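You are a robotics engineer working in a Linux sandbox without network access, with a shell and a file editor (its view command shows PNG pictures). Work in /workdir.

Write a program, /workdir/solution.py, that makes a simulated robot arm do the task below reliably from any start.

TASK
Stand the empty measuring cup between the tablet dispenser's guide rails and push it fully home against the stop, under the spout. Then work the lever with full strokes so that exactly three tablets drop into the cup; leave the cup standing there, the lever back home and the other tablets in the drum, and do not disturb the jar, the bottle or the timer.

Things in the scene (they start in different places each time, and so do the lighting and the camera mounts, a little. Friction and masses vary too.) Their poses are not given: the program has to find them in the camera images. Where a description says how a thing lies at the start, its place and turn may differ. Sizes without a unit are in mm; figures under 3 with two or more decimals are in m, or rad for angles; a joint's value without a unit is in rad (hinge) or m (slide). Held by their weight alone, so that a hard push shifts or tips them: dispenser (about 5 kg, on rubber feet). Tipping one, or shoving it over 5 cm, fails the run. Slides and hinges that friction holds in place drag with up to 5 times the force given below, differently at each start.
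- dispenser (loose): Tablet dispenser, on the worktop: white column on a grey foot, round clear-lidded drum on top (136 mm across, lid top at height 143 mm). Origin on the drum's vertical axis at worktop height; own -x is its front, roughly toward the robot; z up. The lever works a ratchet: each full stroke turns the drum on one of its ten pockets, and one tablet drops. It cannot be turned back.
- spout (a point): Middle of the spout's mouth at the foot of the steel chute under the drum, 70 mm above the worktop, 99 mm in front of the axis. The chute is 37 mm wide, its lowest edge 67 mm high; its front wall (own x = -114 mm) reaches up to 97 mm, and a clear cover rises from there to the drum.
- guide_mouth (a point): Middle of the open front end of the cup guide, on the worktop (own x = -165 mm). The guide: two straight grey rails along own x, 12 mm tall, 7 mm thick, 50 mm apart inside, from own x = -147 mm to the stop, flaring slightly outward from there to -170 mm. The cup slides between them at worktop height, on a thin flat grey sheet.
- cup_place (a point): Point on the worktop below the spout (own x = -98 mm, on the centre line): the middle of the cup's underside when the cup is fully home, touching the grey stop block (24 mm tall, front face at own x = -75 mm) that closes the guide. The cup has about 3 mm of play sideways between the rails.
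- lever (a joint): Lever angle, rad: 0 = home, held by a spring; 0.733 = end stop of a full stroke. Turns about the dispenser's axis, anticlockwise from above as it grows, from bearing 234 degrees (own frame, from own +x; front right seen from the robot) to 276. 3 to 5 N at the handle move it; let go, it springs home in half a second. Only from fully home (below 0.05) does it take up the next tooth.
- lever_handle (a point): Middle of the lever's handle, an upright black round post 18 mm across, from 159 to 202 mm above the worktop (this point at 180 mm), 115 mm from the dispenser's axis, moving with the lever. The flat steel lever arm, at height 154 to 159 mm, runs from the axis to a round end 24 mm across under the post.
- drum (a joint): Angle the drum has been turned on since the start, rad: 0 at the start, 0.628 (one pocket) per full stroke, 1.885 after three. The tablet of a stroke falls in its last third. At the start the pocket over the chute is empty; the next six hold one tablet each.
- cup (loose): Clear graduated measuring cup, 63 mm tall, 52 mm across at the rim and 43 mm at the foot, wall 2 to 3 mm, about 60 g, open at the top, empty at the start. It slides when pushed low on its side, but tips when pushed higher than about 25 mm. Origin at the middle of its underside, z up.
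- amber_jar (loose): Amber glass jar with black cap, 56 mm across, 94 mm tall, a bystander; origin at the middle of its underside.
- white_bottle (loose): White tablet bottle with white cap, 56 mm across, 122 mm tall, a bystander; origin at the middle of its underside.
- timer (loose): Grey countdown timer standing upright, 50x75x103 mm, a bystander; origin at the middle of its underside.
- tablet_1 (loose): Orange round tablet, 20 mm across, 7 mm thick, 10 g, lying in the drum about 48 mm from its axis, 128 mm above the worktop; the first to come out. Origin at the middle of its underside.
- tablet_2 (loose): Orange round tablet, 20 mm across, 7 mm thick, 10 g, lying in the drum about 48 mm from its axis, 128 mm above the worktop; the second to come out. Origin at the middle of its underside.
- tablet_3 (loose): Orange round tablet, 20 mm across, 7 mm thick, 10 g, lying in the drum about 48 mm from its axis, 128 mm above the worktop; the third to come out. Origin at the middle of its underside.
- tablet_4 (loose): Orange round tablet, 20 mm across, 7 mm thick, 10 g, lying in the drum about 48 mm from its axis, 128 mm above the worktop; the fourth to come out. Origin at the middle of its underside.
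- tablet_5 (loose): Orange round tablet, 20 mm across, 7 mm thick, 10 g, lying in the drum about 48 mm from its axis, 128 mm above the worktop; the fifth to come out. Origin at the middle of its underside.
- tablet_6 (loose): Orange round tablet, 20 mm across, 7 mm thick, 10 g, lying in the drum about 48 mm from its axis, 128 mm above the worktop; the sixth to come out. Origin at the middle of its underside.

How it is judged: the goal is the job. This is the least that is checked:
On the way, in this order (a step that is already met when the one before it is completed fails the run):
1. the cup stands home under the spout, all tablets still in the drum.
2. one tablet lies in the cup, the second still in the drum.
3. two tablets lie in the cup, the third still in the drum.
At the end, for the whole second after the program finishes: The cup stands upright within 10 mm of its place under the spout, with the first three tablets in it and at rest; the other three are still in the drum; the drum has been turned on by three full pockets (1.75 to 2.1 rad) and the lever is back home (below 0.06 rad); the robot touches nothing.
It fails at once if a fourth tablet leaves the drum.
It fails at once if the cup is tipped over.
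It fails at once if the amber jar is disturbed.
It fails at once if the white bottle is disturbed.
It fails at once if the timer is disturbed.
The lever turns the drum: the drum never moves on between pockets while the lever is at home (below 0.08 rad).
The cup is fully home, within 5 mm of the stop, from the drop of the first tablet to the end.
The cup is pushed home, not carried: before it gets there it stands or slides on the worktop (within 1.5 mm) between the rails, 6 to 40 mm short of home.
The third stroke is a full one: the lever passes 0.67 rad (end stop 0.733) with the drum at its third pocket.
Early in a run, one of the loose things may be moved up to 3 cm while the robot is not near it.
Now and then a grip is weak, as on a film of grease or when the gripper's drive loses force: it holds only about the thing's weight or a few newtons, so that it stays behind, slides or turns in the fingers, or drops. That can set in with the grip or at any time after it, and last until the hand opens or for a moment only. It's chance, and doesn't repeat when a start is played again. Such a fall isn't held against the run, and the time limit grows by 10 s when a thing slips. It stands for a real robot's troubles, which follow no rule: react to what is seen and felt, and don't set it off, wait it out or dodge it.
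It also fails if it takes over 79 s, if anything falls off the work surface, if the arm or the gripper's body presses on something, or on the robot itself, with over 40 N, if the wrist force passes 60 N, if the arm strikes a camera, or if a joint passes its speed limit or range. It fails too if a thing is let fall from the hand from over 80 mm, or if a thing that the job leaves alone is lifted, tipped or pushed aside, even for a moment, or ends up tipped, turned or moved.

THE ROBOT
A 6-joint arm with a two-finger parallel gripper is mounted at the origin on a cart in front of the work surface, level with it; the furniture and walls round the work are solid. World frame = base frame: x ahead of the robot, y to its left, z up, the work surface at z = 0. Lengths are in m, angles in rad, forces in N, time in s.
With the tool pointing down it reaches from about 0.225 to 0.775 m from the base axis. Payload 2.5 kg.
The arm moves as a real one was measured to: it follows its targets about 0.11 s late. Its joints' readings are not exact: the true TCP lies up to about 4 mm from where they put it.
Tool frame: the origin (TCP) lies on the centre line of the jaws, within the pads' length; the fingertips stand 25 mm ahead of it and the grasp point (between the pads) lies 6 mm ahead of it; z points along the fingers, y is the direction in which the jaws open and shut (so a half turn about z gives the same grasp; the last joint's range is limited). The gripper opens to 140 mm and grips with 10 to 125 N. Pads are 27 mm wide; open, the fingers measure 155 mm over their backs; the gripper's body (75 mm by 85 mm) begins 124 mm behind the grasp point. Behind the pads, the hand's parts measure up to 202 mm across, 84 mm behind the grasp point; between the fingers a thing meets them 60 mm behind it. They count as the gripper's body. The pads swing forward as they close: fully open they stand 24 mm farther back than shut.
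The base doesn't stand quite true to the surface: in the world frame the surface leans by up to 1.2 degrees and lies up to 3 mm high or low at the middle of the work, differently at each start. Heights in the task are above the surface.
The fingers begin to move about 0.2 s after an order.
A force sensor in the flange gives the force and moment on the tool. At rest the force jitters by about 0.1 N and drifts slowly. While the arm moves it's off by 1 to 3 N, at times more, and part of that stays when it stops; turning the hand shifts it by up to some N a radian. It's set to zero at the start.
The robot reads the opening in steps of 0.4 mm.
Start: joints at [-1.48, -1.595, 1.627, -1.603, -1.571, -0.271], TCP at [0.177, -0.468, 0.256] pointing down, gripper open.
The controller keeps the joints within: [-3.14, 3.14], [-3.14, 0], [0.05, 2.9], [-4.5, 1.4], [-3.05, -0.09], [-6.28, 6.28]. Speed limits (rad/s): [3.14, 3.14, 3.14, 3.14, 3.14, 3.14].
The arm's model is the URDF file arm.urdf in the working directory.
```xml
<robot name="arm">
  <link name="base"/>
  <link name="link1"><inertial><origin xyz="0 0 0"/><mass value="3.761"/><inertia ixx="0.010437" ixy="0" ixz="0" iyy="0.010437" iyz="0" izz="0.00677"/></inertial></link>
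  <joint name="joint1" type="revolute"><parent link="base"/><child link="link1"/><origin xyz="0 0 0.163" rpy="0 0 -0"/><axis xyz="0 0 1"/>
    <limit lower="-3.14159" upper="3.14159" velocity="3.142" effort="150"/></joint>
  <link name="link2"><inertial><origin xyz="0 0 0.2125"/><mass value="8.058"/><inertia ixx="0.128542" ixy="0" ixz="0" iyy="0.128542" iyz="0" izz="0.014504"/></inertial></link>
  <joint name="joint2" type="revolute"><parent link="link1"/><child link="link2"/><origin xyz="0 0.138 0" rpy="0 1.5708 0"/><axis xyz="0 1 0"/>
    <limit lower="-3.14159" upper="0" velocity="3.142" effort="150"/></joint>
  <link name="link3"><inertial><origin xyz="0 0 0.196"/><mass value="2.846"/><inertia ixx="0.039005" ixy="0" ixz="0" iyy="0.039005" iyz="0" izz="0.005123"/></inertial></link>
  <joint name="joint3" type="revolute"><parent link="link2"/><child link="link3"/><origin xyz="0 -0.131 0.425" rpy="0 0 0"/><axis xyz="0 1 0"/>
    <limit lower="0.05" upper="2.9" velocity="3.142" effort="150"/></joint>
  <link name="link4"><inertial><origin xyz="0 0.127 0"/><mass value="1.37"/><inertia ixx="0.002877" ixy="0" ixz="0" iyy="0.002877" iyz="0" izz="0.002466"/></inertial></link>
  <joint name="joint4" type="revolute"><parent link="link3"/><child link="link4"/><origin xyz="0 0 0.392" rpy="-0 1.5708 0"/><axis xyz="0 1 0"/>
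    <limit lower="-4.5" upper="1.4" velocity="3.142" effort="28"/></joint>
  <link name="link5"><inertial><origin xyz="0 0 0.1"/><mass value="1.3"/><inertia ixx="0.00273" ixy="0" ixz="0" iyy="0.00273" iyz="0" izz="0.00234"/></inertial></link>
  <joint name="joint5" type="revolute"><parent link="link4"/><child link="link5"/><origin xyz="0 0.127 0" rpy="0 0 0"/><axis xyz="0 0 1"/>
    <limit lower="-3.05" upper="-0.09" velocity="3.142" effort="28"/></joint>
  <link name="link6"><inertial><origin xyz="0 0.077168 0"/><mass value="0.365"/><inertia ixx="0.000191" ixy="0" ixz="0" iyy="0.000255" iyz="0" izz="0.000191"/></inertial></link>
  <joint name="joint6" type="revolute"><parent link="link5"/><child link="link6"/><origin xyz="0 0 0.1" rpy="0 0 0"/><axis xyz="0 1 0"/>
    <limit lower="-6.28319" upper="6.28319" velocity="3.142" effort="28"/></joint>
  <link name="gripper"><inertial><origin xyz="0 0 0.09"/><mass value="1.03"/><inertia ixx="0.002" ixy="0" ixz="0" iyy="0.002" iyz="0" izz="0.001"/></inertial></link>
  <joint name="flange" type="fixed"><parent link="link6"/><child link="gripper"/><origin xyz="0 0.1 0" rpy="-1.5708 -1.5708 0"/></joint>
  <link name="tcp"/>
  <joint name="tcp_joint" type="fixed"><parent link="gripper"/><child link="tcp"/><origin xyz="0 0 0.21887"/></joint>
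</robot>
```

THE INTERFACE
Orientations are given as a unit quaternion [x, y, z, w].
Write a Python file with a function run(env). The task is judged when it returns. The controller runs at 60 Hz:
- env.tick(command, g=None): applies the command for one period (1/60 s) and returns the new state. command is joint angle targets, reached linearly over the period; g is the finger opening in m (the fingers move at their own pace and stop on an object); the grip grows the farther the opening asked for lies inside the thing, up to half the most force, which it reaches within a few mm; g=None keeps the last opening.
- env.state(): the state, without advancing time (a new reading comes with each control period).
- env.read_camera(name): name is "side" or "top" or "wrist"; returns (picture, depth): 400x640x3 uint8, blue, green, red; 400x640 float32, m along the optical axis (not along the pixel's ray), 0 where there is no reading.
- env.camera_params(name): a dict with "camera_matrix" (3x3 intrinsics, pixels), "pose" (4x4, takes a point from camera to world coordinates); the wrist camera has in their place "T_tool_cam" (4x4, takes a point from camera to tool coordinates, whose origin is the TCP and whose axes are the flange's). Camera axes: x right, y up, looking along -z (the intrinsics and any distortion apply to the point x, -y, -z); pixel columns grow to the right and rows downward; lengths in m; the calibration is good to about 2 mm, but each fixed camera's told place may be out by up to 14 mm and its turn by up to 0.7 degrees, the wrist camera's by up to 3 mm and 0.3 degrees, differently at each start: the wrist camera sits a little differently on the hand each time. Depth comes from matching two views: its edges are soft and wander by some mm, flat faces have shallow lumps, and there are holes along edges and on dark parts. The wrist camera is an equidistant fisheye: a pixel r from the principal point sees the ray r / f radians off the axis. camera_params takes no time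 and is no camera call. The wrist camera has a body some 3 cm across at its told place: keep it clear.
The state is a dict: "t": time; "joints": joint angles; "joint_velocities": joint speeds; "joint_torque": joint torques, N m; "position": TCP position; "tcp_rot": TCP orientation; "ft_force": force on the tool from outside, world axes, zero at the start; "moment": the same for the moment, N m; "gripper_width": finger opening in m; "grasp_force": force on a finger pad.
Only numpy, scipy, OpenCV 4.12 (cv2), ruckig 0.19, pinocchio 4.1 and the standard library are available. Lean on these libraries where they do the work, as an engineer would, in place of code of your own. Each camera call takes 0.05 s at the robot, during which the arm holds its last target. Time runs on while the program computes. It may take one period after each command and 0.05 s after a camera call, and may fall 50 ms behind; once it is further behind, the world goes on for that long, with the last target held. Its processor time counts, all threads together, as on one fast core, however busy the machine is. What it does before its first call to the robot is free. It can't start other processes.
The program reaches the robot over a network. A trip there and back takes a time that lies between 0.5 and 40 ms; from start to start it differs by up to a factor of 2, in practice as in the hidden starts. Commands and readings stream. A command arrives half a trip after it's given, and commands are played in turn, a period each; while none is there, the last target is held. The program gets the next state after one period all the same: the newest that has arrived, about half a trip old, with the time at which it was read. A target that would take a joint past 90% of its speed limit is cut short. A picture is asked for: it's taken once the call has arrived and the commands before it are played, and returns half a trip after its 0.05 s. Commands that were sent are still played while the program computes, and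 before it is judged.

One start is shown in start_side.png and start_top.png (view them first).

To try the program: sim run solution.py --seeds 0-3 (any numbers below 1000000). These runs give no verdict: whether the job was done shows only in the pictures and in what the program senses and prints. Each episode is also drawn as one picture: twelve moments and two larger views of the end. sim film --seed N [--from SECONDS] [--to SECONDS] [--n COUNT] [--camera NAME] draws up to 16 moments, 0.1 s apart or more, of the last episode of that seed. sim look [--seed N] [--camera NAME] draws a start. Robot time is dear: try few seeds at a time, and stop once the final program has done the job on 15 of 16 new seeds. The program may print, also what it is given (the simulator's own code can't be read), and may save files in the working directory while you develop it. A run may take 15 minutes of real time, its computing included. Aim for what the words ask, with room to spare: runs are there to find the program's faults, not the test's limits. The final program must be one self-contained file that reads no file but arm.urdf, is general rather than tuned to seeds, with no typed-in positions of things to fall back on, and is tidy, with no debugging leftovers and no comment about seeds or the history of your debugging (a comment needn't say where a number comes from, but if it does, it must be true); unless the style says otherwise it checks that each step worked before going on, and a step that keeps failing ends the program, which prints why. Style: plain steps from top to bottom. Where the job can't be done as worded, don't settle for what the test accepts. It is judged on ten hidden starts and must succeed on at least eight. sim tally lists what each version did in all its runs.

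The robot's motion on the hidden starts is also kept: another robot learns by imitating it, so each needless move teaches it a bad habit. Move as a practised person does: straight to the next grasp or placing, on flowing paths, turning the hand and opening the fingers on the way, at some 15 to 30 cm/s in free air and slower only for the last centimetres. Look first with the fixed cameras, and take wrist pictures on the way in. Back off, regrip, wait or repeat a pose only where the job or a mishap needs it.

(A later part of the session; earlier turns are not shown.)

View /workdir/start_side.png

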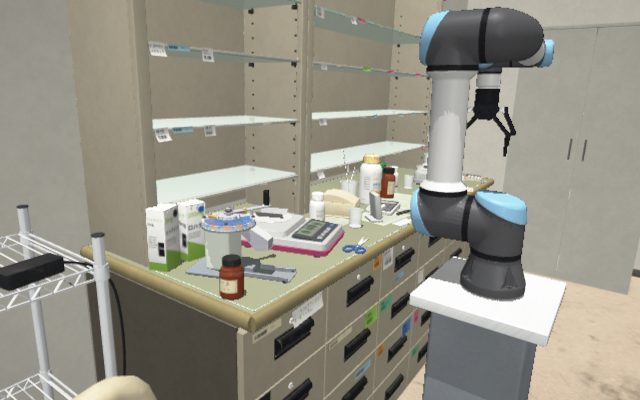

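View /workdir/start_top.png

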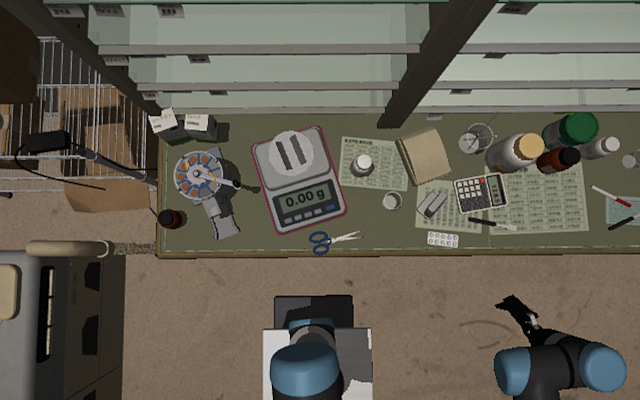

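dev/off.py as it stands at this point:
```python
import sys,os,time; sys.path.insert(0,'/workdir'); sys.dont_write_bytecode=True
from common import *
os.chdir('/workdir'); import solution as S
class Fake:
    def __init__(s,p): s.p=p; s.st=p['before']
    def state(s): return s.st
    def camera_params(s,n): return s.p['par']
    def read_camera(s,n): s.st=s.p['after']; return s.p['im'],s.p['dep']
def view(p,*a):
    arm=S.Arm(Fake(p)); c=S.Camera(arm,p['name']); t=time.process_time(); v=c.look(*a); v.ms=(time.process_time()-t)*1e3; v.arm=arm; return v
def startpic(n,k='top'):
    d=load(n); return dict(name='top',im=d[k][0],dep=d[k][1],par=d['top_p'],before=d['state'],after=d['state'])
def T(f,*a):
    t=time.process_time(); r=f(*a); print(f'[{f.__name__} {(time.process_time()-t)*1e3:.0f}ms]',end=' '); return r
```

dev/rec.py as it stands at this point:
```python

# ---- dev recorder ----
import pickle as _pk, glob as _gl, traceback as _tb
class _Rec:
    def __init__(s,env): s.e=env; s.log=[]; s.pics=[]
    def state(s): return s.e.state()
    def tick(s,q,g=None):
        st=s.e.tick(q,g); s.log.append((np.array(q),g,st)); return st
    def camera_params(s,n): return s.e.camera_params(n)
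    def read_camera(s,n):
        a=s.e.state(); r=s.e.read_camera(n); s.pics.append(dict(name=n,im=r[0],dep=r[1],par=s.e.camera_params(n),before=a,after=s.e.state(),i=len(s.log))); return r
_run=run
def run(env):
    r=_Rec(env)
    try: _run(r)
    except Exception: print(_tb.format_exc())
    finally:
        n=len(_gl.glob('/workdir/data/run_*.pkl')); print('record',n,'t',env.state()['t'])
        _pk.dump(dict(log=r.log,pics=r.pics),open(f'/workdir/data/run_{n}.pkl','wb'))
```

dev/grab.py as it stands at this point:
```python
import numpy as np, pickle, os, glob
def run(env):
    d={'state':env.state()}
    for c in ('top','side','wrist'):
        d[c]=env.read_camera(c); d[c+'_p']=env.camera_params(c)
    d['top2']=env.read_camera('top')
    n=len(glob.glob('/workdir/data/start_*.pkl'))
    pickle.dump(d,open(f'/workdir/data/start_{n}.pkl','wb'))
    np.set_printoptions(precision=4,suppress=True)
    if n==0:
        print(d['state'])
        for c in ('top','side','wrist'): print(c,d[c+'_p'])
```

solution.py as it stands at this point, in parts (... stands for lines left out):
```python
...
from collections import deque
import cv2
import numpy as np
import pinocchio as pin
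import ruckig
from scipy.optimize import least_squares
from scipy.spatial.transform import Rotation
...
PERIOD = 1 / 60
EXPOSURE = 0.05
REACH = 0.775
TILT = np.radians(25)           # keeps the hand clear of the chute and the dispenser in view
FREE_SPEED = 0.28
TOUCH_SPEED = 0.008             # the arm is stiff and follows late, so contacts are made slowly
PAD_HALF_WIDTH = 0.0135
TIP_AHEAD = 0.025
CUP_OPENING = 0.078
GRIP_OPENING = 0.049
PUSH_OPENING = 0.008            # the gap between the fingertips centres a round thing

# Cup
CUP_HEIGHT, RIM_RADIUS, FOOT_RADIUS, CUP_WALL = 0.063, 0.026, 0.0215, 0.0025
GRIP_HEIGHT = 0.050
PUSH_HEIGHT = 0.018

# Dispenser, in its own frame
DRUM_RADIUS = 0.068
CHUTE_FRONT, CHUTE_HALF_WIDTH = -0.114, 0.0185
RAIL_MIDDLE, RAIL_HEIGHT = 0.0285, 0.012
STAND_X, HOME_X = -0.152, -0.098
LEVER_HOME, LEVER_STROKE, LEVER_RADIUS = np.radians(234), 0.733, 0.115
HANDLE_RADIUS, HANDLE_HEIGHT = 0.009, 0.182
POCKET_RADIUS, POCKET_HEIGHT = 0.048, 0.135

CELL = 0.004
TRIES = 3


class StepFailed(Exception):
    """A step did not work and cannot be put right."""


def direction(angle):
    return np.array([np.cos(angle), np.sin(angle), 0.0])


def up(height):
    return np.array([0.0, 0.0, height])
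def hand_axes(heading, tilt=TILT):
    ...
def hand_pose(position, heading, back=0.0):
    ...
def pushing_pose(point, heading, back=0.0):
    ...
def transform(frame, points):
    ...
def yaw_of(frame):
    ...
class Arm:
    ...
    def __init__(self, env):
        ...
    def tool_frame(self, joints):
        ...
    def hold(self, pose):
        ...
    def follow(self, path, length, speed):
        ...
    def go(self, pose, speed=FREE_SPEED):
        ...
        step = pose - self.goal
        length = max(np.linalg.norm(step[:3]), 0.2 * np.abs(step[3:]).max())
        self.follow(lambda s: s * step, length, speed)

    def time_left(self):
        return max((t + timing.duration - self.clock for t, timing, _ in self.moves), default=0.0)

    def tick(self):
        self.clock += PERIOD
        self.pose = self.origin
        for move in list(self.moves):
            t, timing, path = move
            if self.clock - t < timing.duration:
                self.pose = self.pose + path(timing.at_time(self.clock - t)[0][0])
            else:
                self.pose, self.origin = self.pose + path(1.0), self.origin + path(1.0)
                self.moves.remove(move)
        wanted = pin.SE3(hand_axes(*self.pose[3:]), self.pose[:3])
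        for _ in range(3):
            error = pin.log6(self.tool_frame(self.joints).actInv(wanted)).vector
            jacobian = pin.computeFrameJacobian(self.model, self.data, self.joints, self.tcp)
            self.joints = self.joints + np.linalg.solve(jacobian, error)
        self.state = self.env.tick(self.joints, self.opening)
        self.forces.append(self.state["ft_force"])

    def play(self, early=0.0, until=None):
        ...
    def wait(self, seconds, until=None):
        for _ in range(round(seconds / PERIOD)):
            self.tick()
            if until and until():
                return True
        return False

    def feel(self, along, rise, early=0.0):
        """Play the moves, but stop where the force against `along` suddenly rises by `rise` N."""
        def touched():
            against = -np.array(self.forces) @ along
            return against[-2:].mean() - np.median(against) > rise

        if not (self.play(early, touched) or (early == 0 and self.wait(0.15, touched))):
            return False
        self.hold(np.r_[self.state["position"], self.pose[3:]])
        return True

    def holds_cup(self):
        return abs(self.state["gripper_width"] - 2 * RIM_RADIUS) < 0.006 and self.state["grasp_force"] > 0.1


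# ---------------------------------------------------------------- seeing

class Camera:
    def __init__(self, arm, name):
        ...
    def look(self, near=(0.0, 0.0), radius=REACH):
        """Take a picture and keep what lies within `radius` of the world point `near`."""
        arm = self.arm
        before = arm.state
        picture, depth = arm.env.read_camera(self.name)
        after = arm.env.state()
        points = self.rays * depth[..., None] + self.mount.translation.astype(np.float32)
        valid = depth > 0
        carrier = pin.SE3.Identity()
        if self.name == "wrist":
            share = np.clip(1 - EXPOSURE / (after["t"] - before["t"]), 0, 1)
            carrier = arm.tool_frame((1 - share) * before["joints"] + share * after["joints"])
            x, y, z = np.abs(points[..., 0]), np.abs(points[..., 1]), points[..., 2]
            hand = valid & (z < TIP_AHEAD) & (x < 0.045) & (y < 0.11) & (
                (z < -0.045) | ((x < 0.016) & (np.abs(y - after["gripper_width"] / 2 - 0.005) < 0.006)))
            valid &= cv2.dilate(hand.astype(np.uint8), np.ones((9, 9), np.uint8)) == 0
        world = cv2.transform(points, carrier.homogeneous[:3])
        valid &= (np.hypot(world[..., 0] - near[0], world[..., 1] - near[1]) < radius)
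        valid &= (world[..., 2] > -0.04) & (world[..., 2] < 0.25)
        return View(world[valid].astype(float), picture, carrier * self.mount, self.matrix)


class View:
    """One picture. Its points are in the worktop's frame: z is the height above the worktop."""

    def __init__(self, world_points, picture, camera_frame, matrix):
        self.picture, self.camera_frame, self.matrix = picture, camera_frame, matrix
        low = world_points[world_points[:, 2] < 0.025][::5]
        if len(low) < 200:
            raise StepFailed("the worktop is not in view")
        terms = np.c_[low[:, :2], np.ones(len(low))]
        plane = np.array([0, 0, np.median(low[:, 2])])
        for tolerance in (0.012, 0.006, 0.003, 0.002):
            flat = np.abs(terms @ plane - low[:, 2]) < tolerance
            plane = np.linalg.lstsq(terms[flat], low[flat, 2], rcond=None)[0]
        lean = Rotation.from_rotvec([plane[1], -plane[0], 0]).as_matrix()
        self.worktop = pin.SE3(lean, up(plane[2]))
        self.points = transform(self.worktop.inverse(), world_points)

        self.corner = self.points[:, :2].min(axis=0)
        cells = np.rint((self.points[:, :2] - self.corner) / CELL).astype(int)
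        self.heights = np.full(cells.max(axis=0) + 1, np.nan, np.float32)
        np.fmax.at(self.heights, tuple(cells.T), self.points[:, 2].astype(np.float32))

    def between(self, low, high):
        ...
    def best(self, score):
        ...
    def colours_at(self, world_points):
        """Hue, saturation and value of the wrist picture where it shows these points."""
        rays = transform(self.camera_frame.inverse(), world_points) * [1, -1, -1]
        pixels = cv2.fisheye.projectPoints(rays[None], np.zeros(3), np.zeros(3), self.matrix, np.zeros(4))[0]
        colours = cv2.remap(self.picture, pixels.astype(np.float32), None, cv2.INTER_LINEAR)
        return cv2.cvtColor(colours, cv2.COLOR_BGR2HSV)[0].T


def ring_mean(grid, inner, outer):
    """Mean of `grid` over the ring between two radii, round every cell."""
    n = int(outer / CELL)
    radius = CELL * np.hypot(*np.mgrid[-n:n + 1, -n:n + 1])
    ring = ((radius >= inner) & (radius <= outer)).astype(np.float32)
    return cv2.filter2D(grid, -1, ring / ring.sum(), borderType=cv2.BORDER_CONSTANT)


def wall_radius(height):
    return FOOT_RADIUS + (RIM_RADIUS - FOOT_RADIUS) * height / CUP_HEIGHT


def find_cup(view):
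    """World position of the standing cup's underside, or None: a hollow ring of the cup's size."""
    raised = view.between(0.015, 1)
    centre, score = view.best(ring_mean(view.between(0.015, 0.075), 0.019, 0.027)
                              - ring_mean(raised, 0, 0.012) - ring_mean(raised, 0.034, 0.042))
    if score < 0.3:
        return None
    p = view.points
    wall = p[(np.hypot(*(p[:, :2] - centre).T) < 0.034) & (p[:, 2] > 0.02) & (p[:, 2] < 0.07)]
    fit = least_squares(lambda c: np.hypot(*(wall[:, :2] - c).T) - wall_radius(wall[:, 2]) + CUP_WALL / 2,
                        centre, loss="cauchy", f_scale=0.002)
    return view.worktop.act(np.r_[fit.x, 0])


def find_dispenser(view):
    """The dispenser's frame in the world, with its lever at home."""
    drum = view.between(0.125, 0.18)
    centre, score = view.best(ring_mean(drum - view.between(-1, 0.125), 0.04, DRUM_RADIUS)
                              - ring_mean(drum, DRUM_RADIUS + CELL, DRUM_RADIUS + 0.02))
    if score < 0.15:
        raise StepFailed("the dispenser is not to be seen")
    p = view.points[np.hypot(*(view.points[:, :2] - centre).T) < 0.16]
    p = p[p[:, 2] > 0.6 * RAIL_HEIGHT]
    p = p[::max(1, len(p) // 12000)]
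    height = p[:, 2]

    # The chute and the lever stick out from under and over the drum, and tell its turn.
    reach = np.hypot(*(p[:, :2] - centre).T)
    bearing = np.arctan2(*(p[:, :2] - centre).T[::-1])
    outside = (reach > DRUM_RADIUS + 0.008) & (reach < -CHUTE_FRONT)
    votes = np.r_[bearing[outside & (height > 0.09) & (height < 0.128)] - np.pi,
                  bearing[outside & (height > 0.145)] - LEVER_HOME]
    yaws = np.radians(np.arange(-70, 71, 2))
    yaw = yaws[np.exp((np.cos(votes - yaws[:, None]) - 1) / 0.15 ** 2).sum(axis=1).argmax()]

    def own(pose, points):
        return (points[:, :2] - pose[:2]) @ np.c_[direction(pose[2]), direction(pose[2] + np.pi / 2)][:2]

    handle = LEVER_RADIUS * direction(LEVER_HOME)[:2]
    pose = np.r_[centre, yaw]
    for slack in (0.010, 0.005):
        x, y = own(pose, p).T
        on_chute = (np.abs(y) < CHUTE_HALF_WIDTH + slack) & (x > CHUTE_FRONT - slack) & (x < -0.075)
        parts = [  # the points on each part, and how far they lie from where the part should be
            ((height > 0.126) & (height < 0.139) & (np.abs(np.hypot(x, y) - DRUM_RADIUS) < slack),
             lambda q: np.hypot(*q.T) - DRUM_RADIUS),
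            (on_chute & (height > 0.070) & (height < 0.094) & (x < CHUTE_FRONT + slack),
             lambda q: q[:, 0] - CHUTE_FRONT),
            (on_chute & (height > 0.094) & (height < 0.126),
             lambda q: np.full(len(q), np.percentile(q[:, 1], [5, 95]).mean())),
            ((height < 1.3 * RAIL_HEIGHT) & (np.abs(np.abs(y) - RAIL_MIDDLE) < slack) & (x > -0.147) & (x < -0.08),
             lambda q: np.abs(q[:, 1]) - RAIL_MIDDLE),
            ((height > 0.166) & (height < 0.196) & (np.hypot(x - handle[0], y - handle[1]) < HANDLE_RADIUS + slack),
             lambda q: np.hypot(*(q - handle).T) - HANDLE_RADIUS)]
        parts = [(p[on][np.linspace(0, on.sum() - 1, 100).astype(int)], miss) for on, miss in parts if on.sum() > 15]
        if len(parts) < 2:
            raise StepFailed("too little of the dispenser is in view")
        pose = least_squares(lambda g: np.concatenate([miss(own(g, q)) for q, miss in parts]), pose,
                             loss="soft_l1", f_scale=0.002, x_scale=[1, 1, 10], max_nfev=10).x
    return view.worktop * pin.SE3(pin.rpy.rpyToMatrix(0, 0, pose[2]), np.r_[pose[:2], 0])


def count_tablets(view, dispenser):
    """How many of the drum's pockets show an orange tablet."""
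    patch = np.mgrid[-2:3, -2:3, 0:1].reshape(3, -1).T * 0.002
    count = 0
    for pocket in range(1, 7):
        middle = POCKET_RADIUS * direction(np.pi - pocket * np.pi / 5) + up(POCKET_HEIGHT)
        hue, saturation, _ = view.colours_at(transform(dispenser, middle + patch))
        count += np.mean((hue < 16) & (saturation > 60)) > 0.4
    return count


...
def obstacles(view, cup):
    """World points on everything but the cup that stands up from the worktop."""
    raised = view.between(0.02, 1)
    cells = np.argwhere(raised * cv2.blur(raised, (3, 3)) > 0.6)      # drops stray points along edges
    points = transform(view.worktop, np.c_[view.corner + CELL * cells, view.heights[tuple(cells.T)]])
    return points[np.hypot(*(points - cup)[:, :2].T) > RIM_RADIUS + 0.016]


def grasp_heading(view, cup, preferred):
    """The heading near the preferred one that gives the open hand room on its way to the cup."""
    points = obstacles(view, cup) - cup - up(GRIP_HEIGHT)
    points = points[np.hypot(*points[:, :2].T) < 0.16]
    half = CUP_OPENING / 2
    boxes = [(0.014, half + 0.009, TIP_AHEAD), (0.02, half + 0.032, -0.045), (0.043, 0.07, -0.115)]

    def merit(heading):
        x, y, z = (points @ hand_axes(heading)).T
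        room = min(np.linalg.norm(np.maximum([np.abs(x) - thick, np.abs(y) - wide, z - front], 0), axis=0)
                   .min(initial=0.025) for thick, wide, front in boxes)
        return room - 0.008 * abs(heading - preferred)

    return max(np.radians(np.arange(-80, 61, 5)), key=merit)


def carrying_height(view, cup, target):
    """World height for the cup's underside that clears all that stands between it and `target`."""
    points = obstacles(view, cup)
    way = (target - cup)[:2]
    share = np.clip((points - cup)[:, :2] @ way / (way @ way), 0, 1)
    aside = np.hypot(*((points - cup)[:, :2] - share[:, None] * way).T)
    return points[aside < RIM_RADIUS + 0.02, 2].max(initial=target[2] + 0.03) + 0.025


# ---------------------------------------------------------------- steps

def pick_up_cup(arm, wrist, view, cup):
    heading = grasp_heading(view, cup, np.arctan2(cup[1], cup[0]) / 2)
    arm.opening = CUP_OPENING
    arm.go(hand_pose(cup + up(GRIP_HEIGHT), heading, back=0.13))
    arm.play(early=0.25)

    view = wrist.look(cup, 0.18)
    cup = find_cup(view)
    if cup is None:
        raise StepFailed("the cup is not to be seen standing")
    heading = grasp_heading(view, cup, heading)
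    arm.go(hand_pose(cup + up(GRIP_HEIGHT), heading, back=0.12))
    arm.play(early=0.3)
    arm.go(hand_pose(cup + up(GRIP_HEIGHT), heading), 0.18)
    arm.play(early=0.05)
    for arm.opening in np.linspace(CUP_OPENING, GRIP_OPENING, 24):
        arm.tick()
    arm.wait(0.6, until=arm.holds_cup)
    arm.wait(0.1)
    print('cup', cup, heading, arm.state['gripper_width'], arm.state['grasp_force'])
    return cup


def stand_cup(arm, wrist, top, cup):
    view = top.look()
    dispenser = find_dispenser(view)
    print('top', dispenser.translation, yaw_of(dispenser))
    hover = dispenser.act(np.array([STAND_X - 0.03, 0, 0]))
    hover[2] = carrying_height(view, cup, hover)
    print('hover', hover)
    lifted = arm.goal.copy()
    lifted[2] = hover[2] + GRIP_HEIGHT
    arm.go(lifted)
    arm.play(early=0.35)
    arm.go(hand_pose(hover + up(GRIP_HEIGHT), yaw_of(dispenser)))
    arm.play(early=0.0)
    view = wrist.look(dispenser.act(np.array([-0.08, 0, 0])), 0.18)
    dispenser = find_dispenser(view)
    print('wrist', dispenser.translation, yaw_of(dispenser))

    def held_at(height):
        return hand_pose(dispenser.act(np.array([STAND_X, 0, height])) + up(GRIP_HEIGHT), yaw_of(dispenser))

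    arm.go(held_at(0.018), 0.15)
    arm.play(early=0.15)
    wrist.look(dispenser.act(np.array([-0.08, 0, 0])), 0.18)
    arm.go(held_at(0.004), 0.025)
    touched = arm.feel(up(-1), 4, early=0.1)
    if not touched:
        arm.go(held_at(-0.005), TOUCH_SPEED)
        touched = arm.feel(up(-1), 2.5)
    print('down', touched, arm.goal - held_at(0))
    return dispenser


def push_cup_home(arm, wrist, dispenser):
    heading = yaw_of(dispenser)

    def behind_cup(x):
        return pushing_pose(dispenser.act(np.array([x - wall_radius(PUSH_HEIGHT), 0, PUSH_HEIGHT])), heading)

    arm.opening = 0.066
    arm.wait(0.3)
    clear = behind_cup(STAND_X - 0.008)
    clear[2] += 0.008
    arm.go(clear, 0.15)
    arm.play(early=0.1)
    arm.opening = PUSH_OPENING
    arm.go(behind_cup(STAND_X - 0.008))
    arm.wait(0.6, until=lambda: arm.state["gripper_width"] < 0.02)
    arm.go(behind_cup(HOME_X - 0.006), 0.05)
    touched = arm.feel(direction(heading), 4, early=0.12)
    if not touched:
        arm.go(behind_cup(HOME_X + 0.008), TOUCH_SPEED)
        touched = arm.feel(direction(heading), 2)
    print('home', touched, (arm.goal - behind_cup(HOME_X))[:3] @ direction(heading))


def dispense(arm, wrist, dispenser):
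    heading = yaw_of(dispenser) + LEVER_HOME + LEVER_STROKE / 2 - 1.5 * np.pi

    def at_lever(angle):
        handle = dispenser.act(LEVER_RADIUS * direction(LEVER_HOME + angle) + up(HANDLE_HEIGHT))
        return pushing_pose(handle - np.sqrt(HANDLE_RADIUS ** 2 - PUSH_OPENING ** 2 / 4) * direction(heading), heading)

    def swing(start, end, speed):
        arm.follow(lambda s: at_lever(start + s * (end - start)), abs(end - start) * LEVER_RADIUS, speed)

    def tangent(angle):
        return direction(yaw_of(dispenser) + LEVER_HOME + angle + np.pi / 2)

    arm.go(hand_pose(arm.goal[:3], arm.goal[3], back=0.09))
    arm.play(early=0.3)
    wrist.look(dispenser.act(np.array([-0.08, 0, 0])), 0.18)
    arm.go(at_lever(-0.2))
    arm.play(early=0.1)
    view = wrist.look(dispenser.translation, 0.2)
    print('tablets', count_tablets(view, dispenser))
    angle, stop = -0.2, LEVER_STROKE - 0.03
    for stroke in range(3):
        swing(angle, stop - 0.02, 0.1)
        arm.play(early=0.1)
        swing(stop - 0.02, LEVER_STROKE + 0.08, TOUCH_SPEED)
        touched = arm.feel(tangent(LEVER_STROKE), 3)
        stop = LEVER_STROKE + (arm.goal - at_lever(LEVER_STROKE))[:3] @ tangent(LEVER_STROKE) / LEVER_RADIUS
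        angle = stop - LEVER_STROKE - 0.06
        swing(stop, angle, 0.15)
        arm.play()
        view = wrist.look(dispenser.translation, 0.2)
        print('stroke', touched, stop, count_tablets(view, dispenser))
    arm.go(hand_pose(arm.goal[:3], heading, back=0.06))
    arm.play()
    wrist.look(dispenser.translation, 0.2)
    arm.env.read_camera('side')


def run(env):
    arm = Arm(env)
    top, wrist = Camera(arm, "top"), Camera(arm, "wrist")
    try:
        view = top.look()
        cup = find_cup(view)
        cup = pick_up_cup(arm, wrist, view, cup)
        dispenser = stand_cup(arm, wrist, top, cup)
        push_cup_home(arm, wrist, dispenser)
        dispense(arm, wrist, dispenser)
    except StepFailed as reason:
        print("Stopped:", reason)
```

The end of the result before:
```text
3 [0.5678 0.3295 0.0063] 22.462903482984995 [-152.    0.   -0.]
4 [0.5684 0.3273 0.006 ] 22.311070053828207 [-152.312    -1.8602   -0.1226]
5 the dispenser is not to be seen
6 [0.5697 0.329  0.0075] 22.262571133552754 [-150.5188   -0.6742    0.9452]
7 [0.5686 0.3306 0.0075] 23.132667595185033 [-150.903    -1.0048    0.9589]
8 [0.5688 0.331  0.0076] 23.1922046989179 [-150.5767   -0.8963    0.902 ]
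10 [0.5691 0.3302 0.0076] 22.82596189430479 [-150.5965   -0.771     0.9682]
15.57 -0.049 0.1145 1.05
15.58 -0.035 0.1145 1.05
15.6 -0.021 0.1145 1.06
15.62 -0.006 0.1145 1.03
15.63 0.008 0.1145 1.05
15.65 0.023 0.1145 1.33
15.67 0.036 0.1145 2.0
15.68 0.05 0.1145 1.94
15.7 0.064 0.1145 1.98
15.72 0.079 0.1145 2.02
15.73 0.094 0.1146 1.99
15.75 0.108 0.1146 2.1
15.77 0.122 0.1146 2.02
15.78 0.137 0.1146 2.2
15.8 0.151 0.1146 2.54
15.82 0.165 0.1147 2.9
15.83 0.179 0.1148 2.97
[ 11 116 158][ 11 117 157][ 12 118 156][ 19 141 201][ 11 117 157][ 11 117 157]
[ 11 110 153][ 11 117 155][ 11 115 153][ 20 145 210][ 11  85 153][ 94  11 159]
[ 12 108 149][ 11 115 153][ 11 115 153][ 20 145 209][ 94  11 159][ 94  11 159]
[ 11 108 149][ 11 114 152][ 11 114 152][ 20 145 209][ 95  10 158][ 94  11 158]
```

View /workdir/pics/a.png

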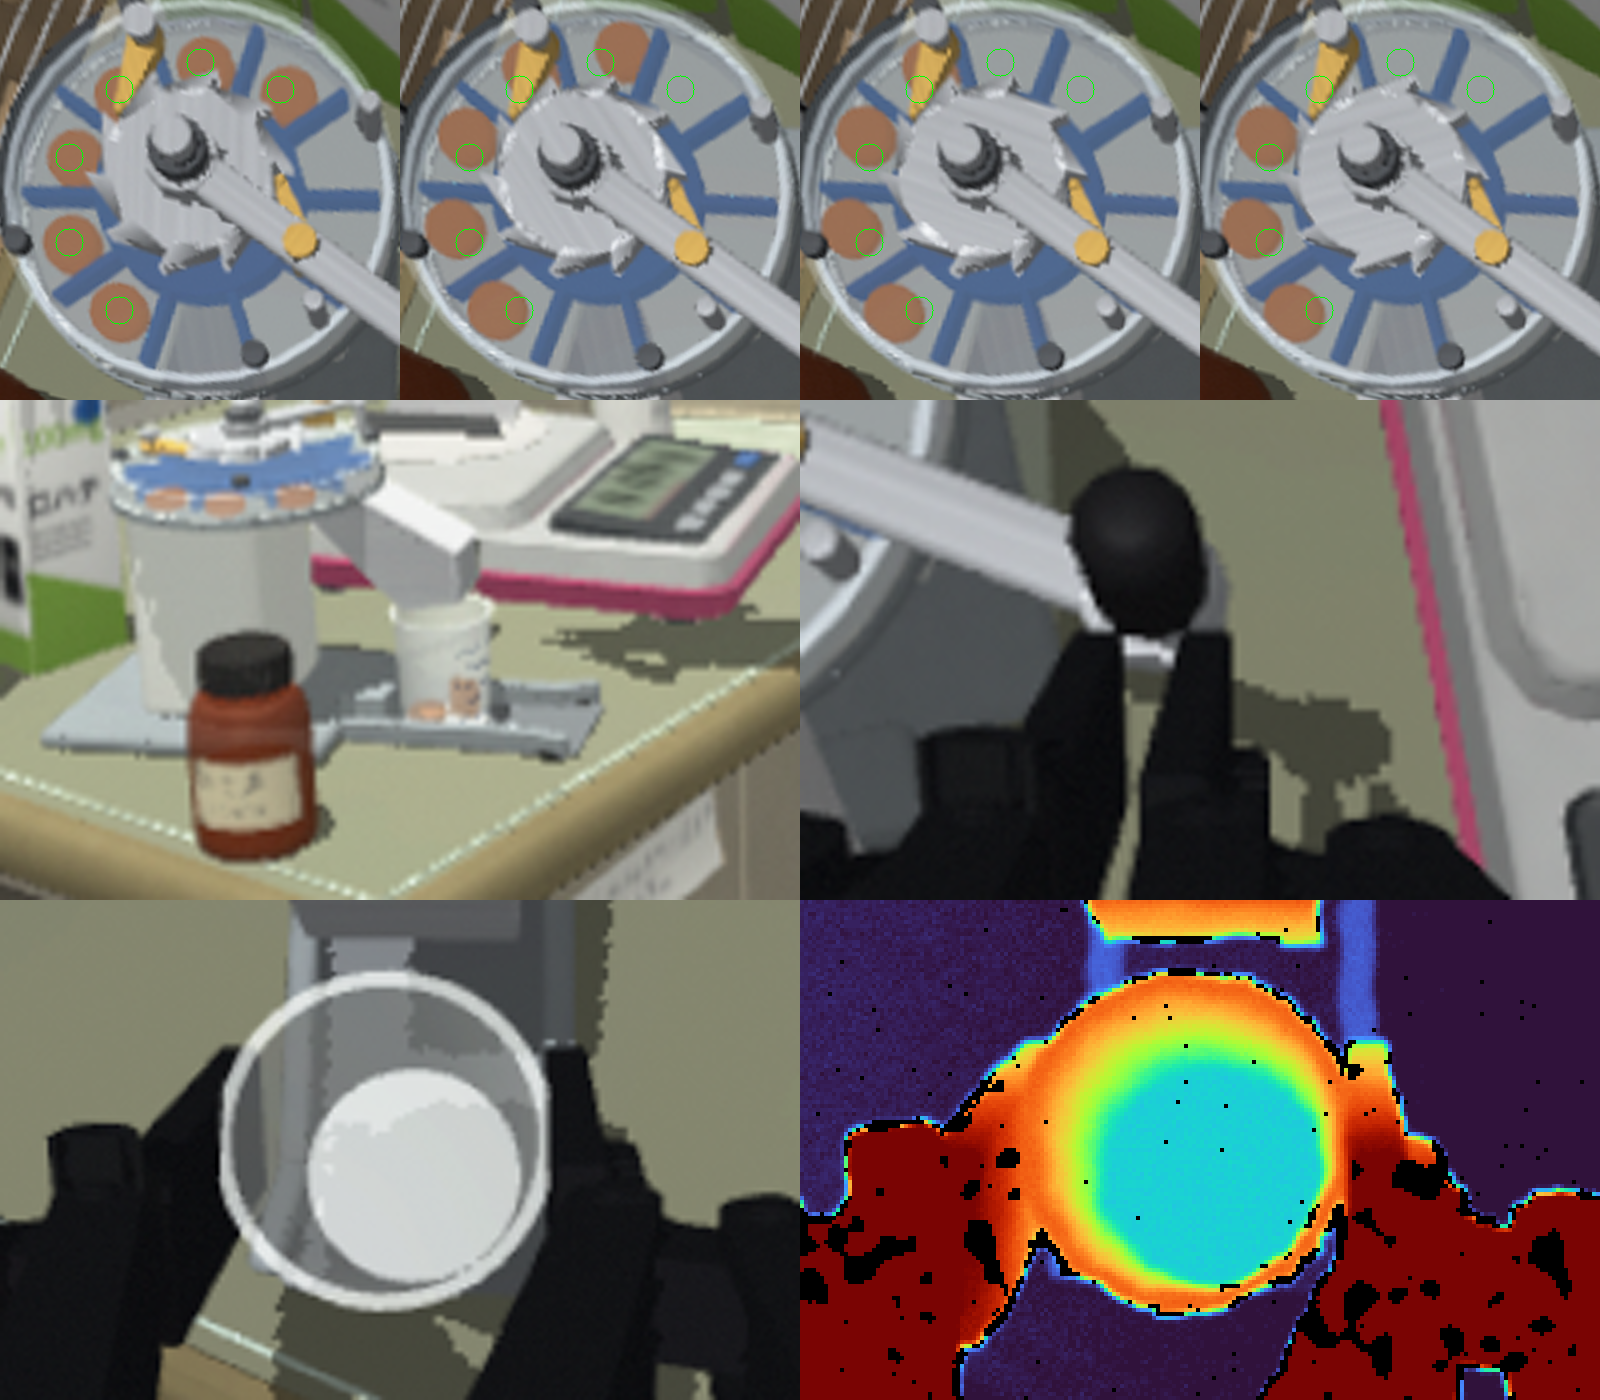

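```bash
cd /workdir; python3 - <<'E'
s=open('solution.py').read()
def rep(a,b):
    global s
    assert s.count(a)==1,(a,s.count(a)); s=s.replace(a,b)
def between(a,b,new):
    global s
    i=s.index(a); j=s.index(b,i) if b else len(s); s=s[:i]+new+s[j:]
rep("CUP_OPENING = 0.078\nGRIP_OPENING = 0.049\n","CUP_OPENING = 0.074\nGRIP_OPENING = 0.048\nRELEASE_OPENING = 0.066\nFIRM_GRIP = 10.0                # N\n")
rep("CUP_HEIGHT, RIM_RADIUS, FOOT_RADIUS, CUP_WALL = 0.063, 0.026, 0.0215, 0.0025\n","CUP_HEIGHT, RIM_RADIUS, FOOT_RADIUS = 0.063, 0.026, 0.0215\nCUP_WALL, CUP_FLOOR = 0.0025, 0.006\n")
rep("POCKET_RADIUS, POCKET_HEIGHT = 0.048, 0.135\n","POCKET_ANGLE, TABLET_TOP = np.pi / 5, 0.135\nTABLETS_LOADED, TABLETS_WANTED = 6, 3\n")
rep('''def direction(angle):''','''class CupLost(Exception):
    """The cup is not where it should be. `near` is where to look for it."""

    def __init__(self, reason, near):
        super().__init__(reason)
        self.near = near


def direction(angle):''')
rep('''    def tick(self):
        self.clock += PERIOD
''','''    def tick(self, pace=1.0):
        self.clock += pace * PERIOD
''')
rep('''    def feel(self''','''    def brake(self):
        for pace in np.linspace(1, 0, 15):
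            self.tick(pace)
        self.hold(self.pose)

    def feel(self''')
between("    def holds_cup(self):","# ------",'''    def lost_grip(self):
        return self.state["gripper_width"] < GRIP_OPENING + 0.001 and self.state["grasp_force"] < 0.05


''')
rep("return View(world[valid].astype(float), picture, carrier * self.mount, self.matrix)","return View(world[valid].astype(float), picture, self, carrier)")
rep('''picture, camera_frame, matrix):
        self.picture, self.camera_frame, self.matrix = picture, camera_frame, matrix
''','''picture, camera, carrier):
        self.picture, self.camera, self.carrier = picture, camera, carrier
''')
rep("transform(self.camera_frame.inverse(), world_points)","transform((self.carrier * self.camera.mount).inverse(), world_points)")
rep("        pixels = cv2.fisheye.projectPoints(rays[None], np.zeros(3), np.zeros(3), self.matrix, np.zeros(4))[0]","        pixels, _ = cv2.fisheye.projectPoints(rays[None], np.zeros(3), np.zeros(3), self.camera.matrix, np.zeros(4))")
rep("[0].T\n\n\ndef ring_mean","[0].T.astype(float)\n\n\ndef ring_mean")
between("def find_cup(view):","def find_dispenser",'''def fit_cup(view, guess, band):
    """World position of the cup's underside near `guess`, from its floor and a band of its wall."""
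    guess = view.worktop.actInv(guess)
    p = view.points
    p = p[(np.hypot(*(p - guess)[:, :2].T) < 0.036) & (np.abs(p[:, 2] - guess[2] - 0.02) < 0.055)]
    floor = p[np.hypot(*(p - guess)[:, :2].T) < 0.012, 2]
    if len(floor) < 10:
        return None
    base = np.median(floor) - CUP_FLOOR
    wall = p[(p[:, 2] > base + band[0]) & (p[:, 2] < base + band[1])]
    if len(wall) < 20:
        return None
    inside = wall_radius(wall[:, 2] - base) - CUP_WALL
    fit = least_squares(lambda centre: np.hypot(*(wall[:, :2] - centre).T) - inside, guess[:2],
                        loss="cauchy", f_scale=0.002, max_nfev=15)
    return view.worktop.act(np.r_[fit.x, base])


def find_cup(view):
    """World position of the underside of a hollow ring of the cup's size, whatever it stands on."""
    found = []
    for base in np.arange(0, 0.07, 0.015):
        raised = view.between(base + 0.015, 1)
        centre, score = view.best(ring_mean(view.between(base + 0.015, base + 0.075), 0.019, 0.027)
                                  - ring_mean(raised, 0, 0.012) - ring_mean(raised, 0.034, 0.042))
        found.append((score - base, *centre, base))
    score, *guess = max(found)
    cup = fit_cup(view, view.worktop.act(np.array(guess)), (0.02, 0.06)) if score > 0.3 else None
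    if cup is None:
        raise StepFailed("the cup is not to be seen standing")
    return cup


def held_cup(view):
    """Where the held cup's underside is, seen from the TCP along the world's axes."""
    tcp = view.carrier.translation
    cup = fit_cup(view, tcp - up(GRIP_HEIGHT), (0.012, 0.035))
    return None if cup is None else cup - tcp


''')
between("def count_tablets","# ------",'''def own_points(view, dispenser):
    return transform(dispenser.inverse() * view.worktop, view.points).T


def cup_shortfall(view, dispenser):
    """How far the cup is short of home, from how far its rim sticks out under the chute."""
    x, y, z = own_points(view, dispenser)
    ahead = (np.abs(y) < 0.008) & (x > -0.17) & (x < CHUTE_FRONT + 0.006)
    rim, chute = x[ahead & (z > 0.045) & (z < CUP_HEIGHT)], x[ahead & (z > 0.072) & (z < 0.094)]
    if min(len(rim), len(chute)) < 10:
        raise StepFailed("the cup is not to be seen under the spout")
    return (HOME_X - RIM_RADIUS - np.percentile(rim, 20)) - (CHUTE_FRONT - np.percentile(chute, 20))


def lever_angle(view, dispenser):
    x, y, z = own_points(view, dispenser)
    bar = (np.abs(np.hypot(x, y) - 0.087) < 0.012) & (z > 0.152) & (z < 0.165) & (y < 0)
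    if bar.sum() < 20:
        raise StepFailed("the lever is not to be seen")
    return np.median(np.arctan2(y[bar], x[bar])) + 2 * np.pi - LEVER_HOME


def tablets_left(view, dispenser):
    """The number of the last pocket before the chute that shows a tablet."""
    def colours(pocket):
        bearings = np.pi - POCKET_ANGLE * (pocket + np.linspace(-0.35, 0.35, 15))
        spots = [radius * direction(b) + up(TABLET_TOP) for b in bearings for radius in np.linspace(0.04, 0.062, 12)]
        return view.colours_at(transform(dispenser, np.array(spots)))

    # A yellow pawl half hides the fourth pocket: the first pocket's tablet tells the hue to look for.
    hue, saturation, _ = colours(1)
    orange = (hue < 22) & (saturation > 50)
    if orange.mean() < 0.15:
        raise StepFailed("no tablet is to be seen in the drum")
    tablet_hue = np.median(hue[orange])
    shares = [np.mean((np.abs(hue - tablet_hue) < 3) & (saturation > 50))
              for hue, saturation, _ in map(colours, range(1, TABLETS_LOADED + 1))]
    print('#shares', np.round(shares, 2), tablet_hue)
    return 1 + np.flatnonzero(np.array(shares) > 0.08).max()


''')
between("def grasp_heading",None,'''def grasp_heading(view, cup, preferred):
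    """The heading near the preferred one that gives the open hand room on its way to the cup."""
    tops = obstacles(view, cup) - cup
    tops = tops[np.hypot(*tops[:, :2].T) < 0.13]
    points = np.vstack([tops * [1, 1, share] for share in (1, 0.65, 0.3)]) - up(GRIP_HEIGHT)
    half = CUP_OPENING / 2
    # Pads, links and body: half thickness, half width and front face in the tool's frame.
    boxes = [(0.014, half + 0.009, TIP_AHEAD), (0.02, half + 0.032, -0.045), (0.043, 0.07, -0.115)]

    def room(heading):
        x, y, z = (points @ hand_axes(heading)).T
        return min(np.linalg.norm(np.maximum([np.abs(x) - thick, np.abs(y) - wide, z - front], 0), axis=0)
                   .min(initial=0.02) for thick, wide, front in boxes)

    heading = max(np.radians(np.arange(-80, 61, 7)), key=lambda h: room(h) - 0.008 * abs(h - preferred))
    print('#room', np.degrees(heading), room(heading))
    if room(heading) == 0:
        raise StepFailed("there is no room for the fingers round the cup")
    return heading


def carrying_height(view, cup, dispenser):
    """Height above the worktop at which the cup clears all that stands between it and the guide."""
    points = obstacles(view, cup)
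    way = (dispenser.act(np.array([HOVER_X, 0, 0])) - cup)[:2]
    share = (points - cup)[:, :2] @ way / (way @ way)
    aside = np.hypot(*((points - cup)[:, :2] - share[:, None] * way).T)
    in_the_way = points[(share > 0) & (share < 1) & (aside < RIM_RADIUS + 0.018)]
    return transform(view.worktop.inverse(), in_the_way)[:, 2].max(initial=0.03) + 0.025


# ---------------------------------------------------------------- steps

def approach_cup(arm, wrist, near, heading):
    """Bring the open hand over the place `near` and find the cup from there."""
    arm.opening = CUP_OPENING
    arm.go(hand_pose(near + up(GRIP_HEIGHT), heading, back=0.13))
    arm.play(early=0.25)
    view = wrist.look(near, 0.18)
    return view, find_cup(view)


def grasp_cup(arm, view, cup):
    heading = grasp_heading(view, cup, arm.goal[3])
    arm.go(hand_pose(cup + up(GRIP_HEIGHT), heading, back=0.12))
    arm.play(early=0.3)
    arm.go(hand_pose(cup + up(GRIP_HEIGHT), heading), 0.18)
    arm.play(early=0.1)
    for _ in range(TRIES):
        for opening in np.linspace(CUP_OPENING, GRIP_OPENING, 20):
            arm.opening = opening
            arm.tick()
        if arm.wait(0.5, until=lambda: arm.state["grasp_force"] > FIRM_GRIP):
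            return
        if arm.lost_grip():
            raise CupLost("the fingers closed on nothing", cup)
        print("The grip is weak: taking it again.")
        arm.opening = CUP_OPENING
        arm.wait(0.3)
    raise StepFailed("the grip on the cup stays weak")


def play_holding(arm, early):
    """Play the moves while the cup stays in the fingers."""
    if arm.play(early, until=arm.lost_grip):
        arm.brake()
        raise CupLost("the cup slipped out of the fingers", arm.state["position"] * [1, 1, 0] + up(0.02))


def carry_cup(arm, wrist, cup, dispenser, height):
    """Lift the cup, take it to the guide and start it downwards. Returns the dispenser as seen on the way."""
    grasp = arm.goal
    arm.go(np.r_[grasp[:2], max(height, cup[2] + 0.025) + GRIP_HEIGHT, grasp[3:]])
    play_holding(arm, 0.35)
    hang = held_cup(wrist.look(cup, 0.15))
    print('#hang', hang)
    if hang is None or np.linalg.norm(hang + up(GRIP_HEIGHT)) > 0.012:
        arm.go(grasp + np.r_[up(0.003), 0, 0], 0.1)
        arm.feel(up(-1), 4)
        arm.opening = CUP_OPENING
        arm.wait(0.3)
        raise CupLost("the cup slid in the fingers", cup)

    def over_guide(x, z):
        return hand_pose(dispenser.act(np.array([x, 0, 0])) * [1, 1, 0] + up(z + GRIP_HEIGHT), yaw_of(dispenser))

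    arm.go(over_guide(HOVER_X, height))
    play_holding(arm, 0.55)
    dispenser = find_dispenser(wrist.look(dispenser.act(np.array([-0.07, 0, 0])), 0.19))
    print('#way', dispenser.translation, yaw_of(dispenser))
    arm.go(over_guide(STAND_X - 0.01, height))
    play_holding(arm, 0.3)
    arm.go(over_guide(STAND_X - 0.005, dispenser.translation[2] + 0.04), 0.12)
    play_holding(arm, 0.2)
    return dispenser


def stand_cup(arm, wrist, dispenser):
    """Set the cup down between the rails, measuring cup and rails in the same picture."""
    for _ in range(TRIES):
        view = wrist.look(dispenser.act(np.array([-0.09, 0, 0])), 0.16)
        dispenser, hang = find_dispenser(view), held_cup(view)
        print('#near', dispenser.translation, yaw_of(dispenser), hang)
        place = dispenser.act(np.array([STAND_X, 0, 0]))
        if hang is None:
            raise CupLost("the cup is not to be seen in the fingers", place)

        def held_at(height):
            return hand_pose(place + up(height) - hang, yaw_of(dispenser))

        arm.go(held_at(RAIL_HEIGHT + 0.004), 0.12)
        play_holding(arm, 0.15)
        arm.go(held_at(0.003), 0.025)
        if not arm.feel(up(-1), 4, early=0.1):
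            arm.go(held_at(-0.004), TOUCH_SPEED)
            print('#touch', arm.feel(up(-1), 2.5))
        print('#down', arm.goal[2] - held_at(0)[2])
        if arm.goal[2] - held_at(0)[2] < RAIL_HEIGHT / 2:
            arm.opening = RELEASE_OPENING
            arm.wait(0.25)
            return dispenser
        print("The cup came down on a rail: lifting it to look again.")
        arm.go(held_at(0.035), 0.1)
        play_holding(arm, 0)
    raise StepFailed("the cup will not go down between the rails")


def behind_cup(dispenser, x):
    """The pose in which the fingertips touch the cup low down while it is at `x` in the guide."""
    return pushing_pose(dispenser.act(np.array([x - wall_radius(PUSH_HEIGHT), 0, PUSH_HEIGHT])), yaw_of(dispenser))


def in_guide(cup, dispenser):
    x, y, z = dispenser.actInv(cup)
    return -0.17 < x < HOME_X and abs(y) < 0.006 and abs(z) < 0.005


def draw_back_from_cup(arm, wrist, dispenser):
    """Slide the fingers off the cup to just behind it, and see that it stands in the guide."""
    arm.go(behind_cup(dispenser, STAND_X - 0.008) + np.r_[up(0.008), 0, 0], 0.15)
    arm.play(early=0.12)
    place = dispenser.act(np.array([STAND_X, 0, 0]))
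    cup = fit_cup(wrist.look(place, 0.15), place, (0.012, 0.035))
    if cup is None or not in_guide(cup, dispenser):
        raise CupLost("the cup does not stand between the rails", place)
    print('#stands', dispenser.actInv(cup))
    return cup


def put_cup_in_guide(arm, wrist, overview):
    """Returns the dispenser's frame and the cup's position, standing in the guide."""
    near, dispenser = find_cup(overview), find_dispenser(overview)
    print('#top', near, dispenser.translation, yaw_of(dispenser))
    height = carrying_height(overview, near, dispenser)
    heading = grasp_heading(overview, near, np.arctan2(near[1], near[0]) / 2)
    for _ in range(TRIES + 1):
        view, cup = approach_cup(arm, wrist, near, heading)
        print('#cup', cup, view.worktop.actInv(cup)[2], height, carrying_height(view, cup, dispenser))
        if in_guide(cup, dispenser):
            return dispenser, cup
        try:
            grasp_cup(arm, view, cup)
            worktop_level = cup[2] - view.worktop.actInv(cup)[2]
            level = worktop_level + max(height, carrying_height(view, cup, dispenser))
            dispenser = carry_cup(arm, wrist, cup, dispenser, level)
            dispenser = stand_cup(arm, wrist, dispenser)
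            return dispenser, draw_back_from_cup(arm, wrist, dispenser)
        except CupLost as lost:
            print(f"Looking for the cup again: {lost}.")
            near, heading = lost.near, arm.goal[3]
    raise StepFailed("the cup keeps getting away")


def push_cup_home(arm, wrist, dispenser, cup):
    """Push the cup to the stop with the fingertips, and check it while drawing back."""
    forward, x = direction(yaw_of(dispenser)), dispenser.actInv(cup)[0]
    arm.opening = PUSH_OPENING
    for _ in range(TRIES):
        arm.go(behind_cup(dispenser, x - 0.008), 0.15)
        arm.wait(0.6, until=lambda: arm.state["gripper_width"] < 0.03)
        arm.play(early=0.1)
        arm.go(behind_cup(dispenser, HOME_X - 0.004), 0.06)
        if not arm.feel(forward, 5, early=0.12):
            arm.go(behind_cup(dispenser, HOME_X + 0.01), TOUCH_SPEED)
            print('#touch', arm.feel(forward, 2.5))
        print('#home', (arm.goal - behind_cup(dispenser, HOME_X))[:3] @ forward)
        arm.go(hand_pose(arm.goal[:3], arm.goal[3], back=0.09))
        arm.play(early=0.3)
        shortfall = cup_shortfall(wrist.look(dispenser.act(np.array([HOME_X, 0, 0])), 0.15), dispenser)
        print('#shortfall', shortfall)
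        if shortfall < 0.003:
            return
        print("The cup is not home yet: pushing again.")
        x = HOME_X - shortfall
    raise StepFailed("the cup will not go home")


def dispense(arm, wrist, dispenser):
    """Push the lever to its end stop and lead it home, until enough tablets have left the drum."""
    def tangent(angle):
        return yaw_of(dispenser) + LEVER_HOME + angle - 1.5 * np.pi

    def at_lever(angle):
        handle = dispenser.act(LEVER_RADIUS * direction(LEVER_HOME + angle) + up(HANDLE_HEIGHT))
        gap = np.sqrt(HANDLE_RADIUS ** 2 - (PUSH_OPENING / 2) ** 2)
        return pushing_pose(handle - gap * direction(tangent(angle)), tangent(angle))

    def swing(start, end, speed):
        arm.follow(lambda s: at_lever(start + s * (end - start)), abs(end - start) * LEVER_RADIUS, speed)

    start, slow_from = -0.15, LEVER_STROKE - 0.015
    forward = direction(tangent(LEVER_STROKE))
    arm.go(at_lever(start))
    arm.play(early=0.2)
    for _ in range(TABLETS_WANTED + TRIES - 1):
        swing(start, slow_from, 0.1)
        arm.play(early=0.1)
        swing(slow_from, LEVER_STROKE + 0.12, TOUCH_SPEED)
        if not arm.feel(forward, 3):
            raise StepFailed("the lever's end stop was not felt")
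        stop = LEVER_STROKE + (arm.goal - at_lever(LEVER_STROKE))[:3] @ forward / LEVER_RADIUS
        start, slow_from = -0.06, stop - 0.025
        swing(stop, start, 0.15)
        arm.play()
        view = wrist.look(dispenser.translation, 0.17)
        print('#stroke', stop, lever_angle(view, dispenser))
        if lever_angle(view, dispenser) > 0.05:
            raise StepFailed("the lever does not return home")
        if tablets_left(view, dispenser) <= TABLETS_LOADED - TABLETS_WANTED:
            return
    raise StepFailed("the strokes do not bring out the tablets")


def withdraw(arm):
    arm.go(hand_pose(arm.goal[:3], arm.goal[3], back=0.06), 0.15)
    arm.play()
    arm.wait(0.2)


def run(env):
    arm = Arm(env)
    top, wrist = Camera(arm, "top"), Camera(arm, "wrist")
    try:
        dispenser, cup = put_cup_in_guide(arm, wrist, top.look())
        push_cup_home(arm, wrist, dispenser, cup)
        dispense(arm, wrist, dispenser)
        withdraw(arm)
        print("Done: the cup is home and three tablets have left the drum.")
    except StepFailed as reason:
        arm.brake()
        print(f"Stopped: {reason}.")
''')
rep("STAND_X, HOME_X = -0.152, -0.098","HOVER_X, STAND_X, HOME_X = -0.175, -0.152, -0.098")
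open('solution.py','w').write(s)
E
python3 - <<'E'
s=open('/workdir/dev/rec.py').read()
s=s.replace("    try: _run(r)\n","    np.set_printoptions(precision=4,suppress=True)\n    try: _run(r); r.read_camera('side'); r.read_camera('top')\n")
open('/workdir/dev/rec.py','w').write(s)
E
cd dev; cat > t4.py <<'E'
from off import *
for n in range(8):
    v=view(startpic(n)); c=T(S.find_cup,v); d=S.find_dispenser(v); h=T(S.grasp_heading,v,c,-.2); print(c,v.worktop.actInv(c)[2],S.carrying_height(v,c,d))
for p in run(0)['pics'][1:4]+run(1)['pics'][1:2]:
    v=view(p,(.5,-.22),.18); c=T(S.find_cup,v); print(c,v.worktop.actInv(c)[2]); T(S.grasp_heading,v,c,-.2)
P=run(1)['pics']
v=view(P[4],(.48,.29),.16); d=S.find_dispenser(v); h=T(S.held_cup,v); print(h, v.carrier.rotation.T@(h+S.up(.05)))
print(S.cup_shortfall(view(P[5],(.48,.29),.15),d))
for i in (6,7,8,9):
    v=view(P[i],d.translation,.17); print(T(S.lever_angle,v,d),T(S.tablets_left,v,d))
E
python3 t4.py
```

```text
[find_cup 59ms] #room -10.0 0.02
[grasp_heading 4ms] [ 0.506  -0.2168  0.0005] -0.003605212135509366 0.08565064296126365
[find_cup 59ms] #room -17.0 0.01797882216445102
[grasp_heading 4ms] [ 0.4545 -0.1308 -0.0036] -0.001711369220750254 0.08372364342212676
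[find_cup 54ms] #room -59.00000000000001 0.02
[grasp_heading 5ms] [ 0.5897 -0.1662  0.0051] -0.0010469812530897664 0.09089377671480181
[find_cup 55ms] #room 11.0 0.02
[grasp_heading 4ms] [ 0.5262 -0.242  -0.004 ] -0.004182018892718832 0.08890397250652313
[find_cup 47ms] #room -10.0 0.02
[grasp_heading 2ms] [ 0.4693 -0.1771 -0.0121] -0.003162929772828069 0.08467833474278452
[find_cup 58ms] #room -45.0 0.019773563408464895
[grasp_heading 5ms] [ 0.5706 -0.2297 -0.0139] -0.002033113369040433 0.08947090953588485
[find_cup 55ms] #room -10.0 0.02
[grasp_heading 3ms] [ 0.5081 -0.1925  0.0029] -0.0019195790186719948 0.08795660883188247
[find_cup 45ms] #room -10.0 0.02
[grasp_heading 4ms] [ 0.5079 -0.1982 -0.0059] -0.001855790354027352 0.0835038959980011
[find_cup 15ms] [ 0.5018 -0.2116 -0.0023] -0.003225004793866422
#room -10.0 0.02
[grasp_heading 2ms] [find_cup 17ms] [ 0.5017 -0.2119 -0.0027] -0.0031716028068444913
#room -10.0 0.02
[grasp_heading 3ms] [find_cup 18ms] [ 0.5014 -0.2123 -0.0024] -0.003121686734735731
#room -10.0 0.02
[grasp_heading 2ms] [find_cup 15ms] [ 0.5017 -0.2122 -0.002 ] -0.0031597497078661866
#room -10.0 0.02
[grasp_heading 2ms] [held_cup 6ms] [ 0.0007  0.0012 -0.0536] [-0.0005 -0.0009  0.0037]
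-0.0007444815345810513
[lever_angle 2ms] #shares [0.61 0.57 0.51 0.17 0.43 0.5 ] 11.0
[tablets_left 10ms] -0.013762446048083632 6
[lever_angle 2ms] #shares [0.41 0.48 0.49 0.08 0.49 0.  ] 11.0
[tablets_left 11ms] -0.016427272335814536 5
[lever_angle 2ms] #shares [0.39 0.43 0.49 0.07 0.   0.  ] 11.0
[tablets_left 10ms] -0.014007631116847108 3
[lever_angle 2ms] #shares [0.39 0.42 0.48 0.   0.   0.  ] 11.0
[tablets_left 9ms] -0.012446122917548763 3
```

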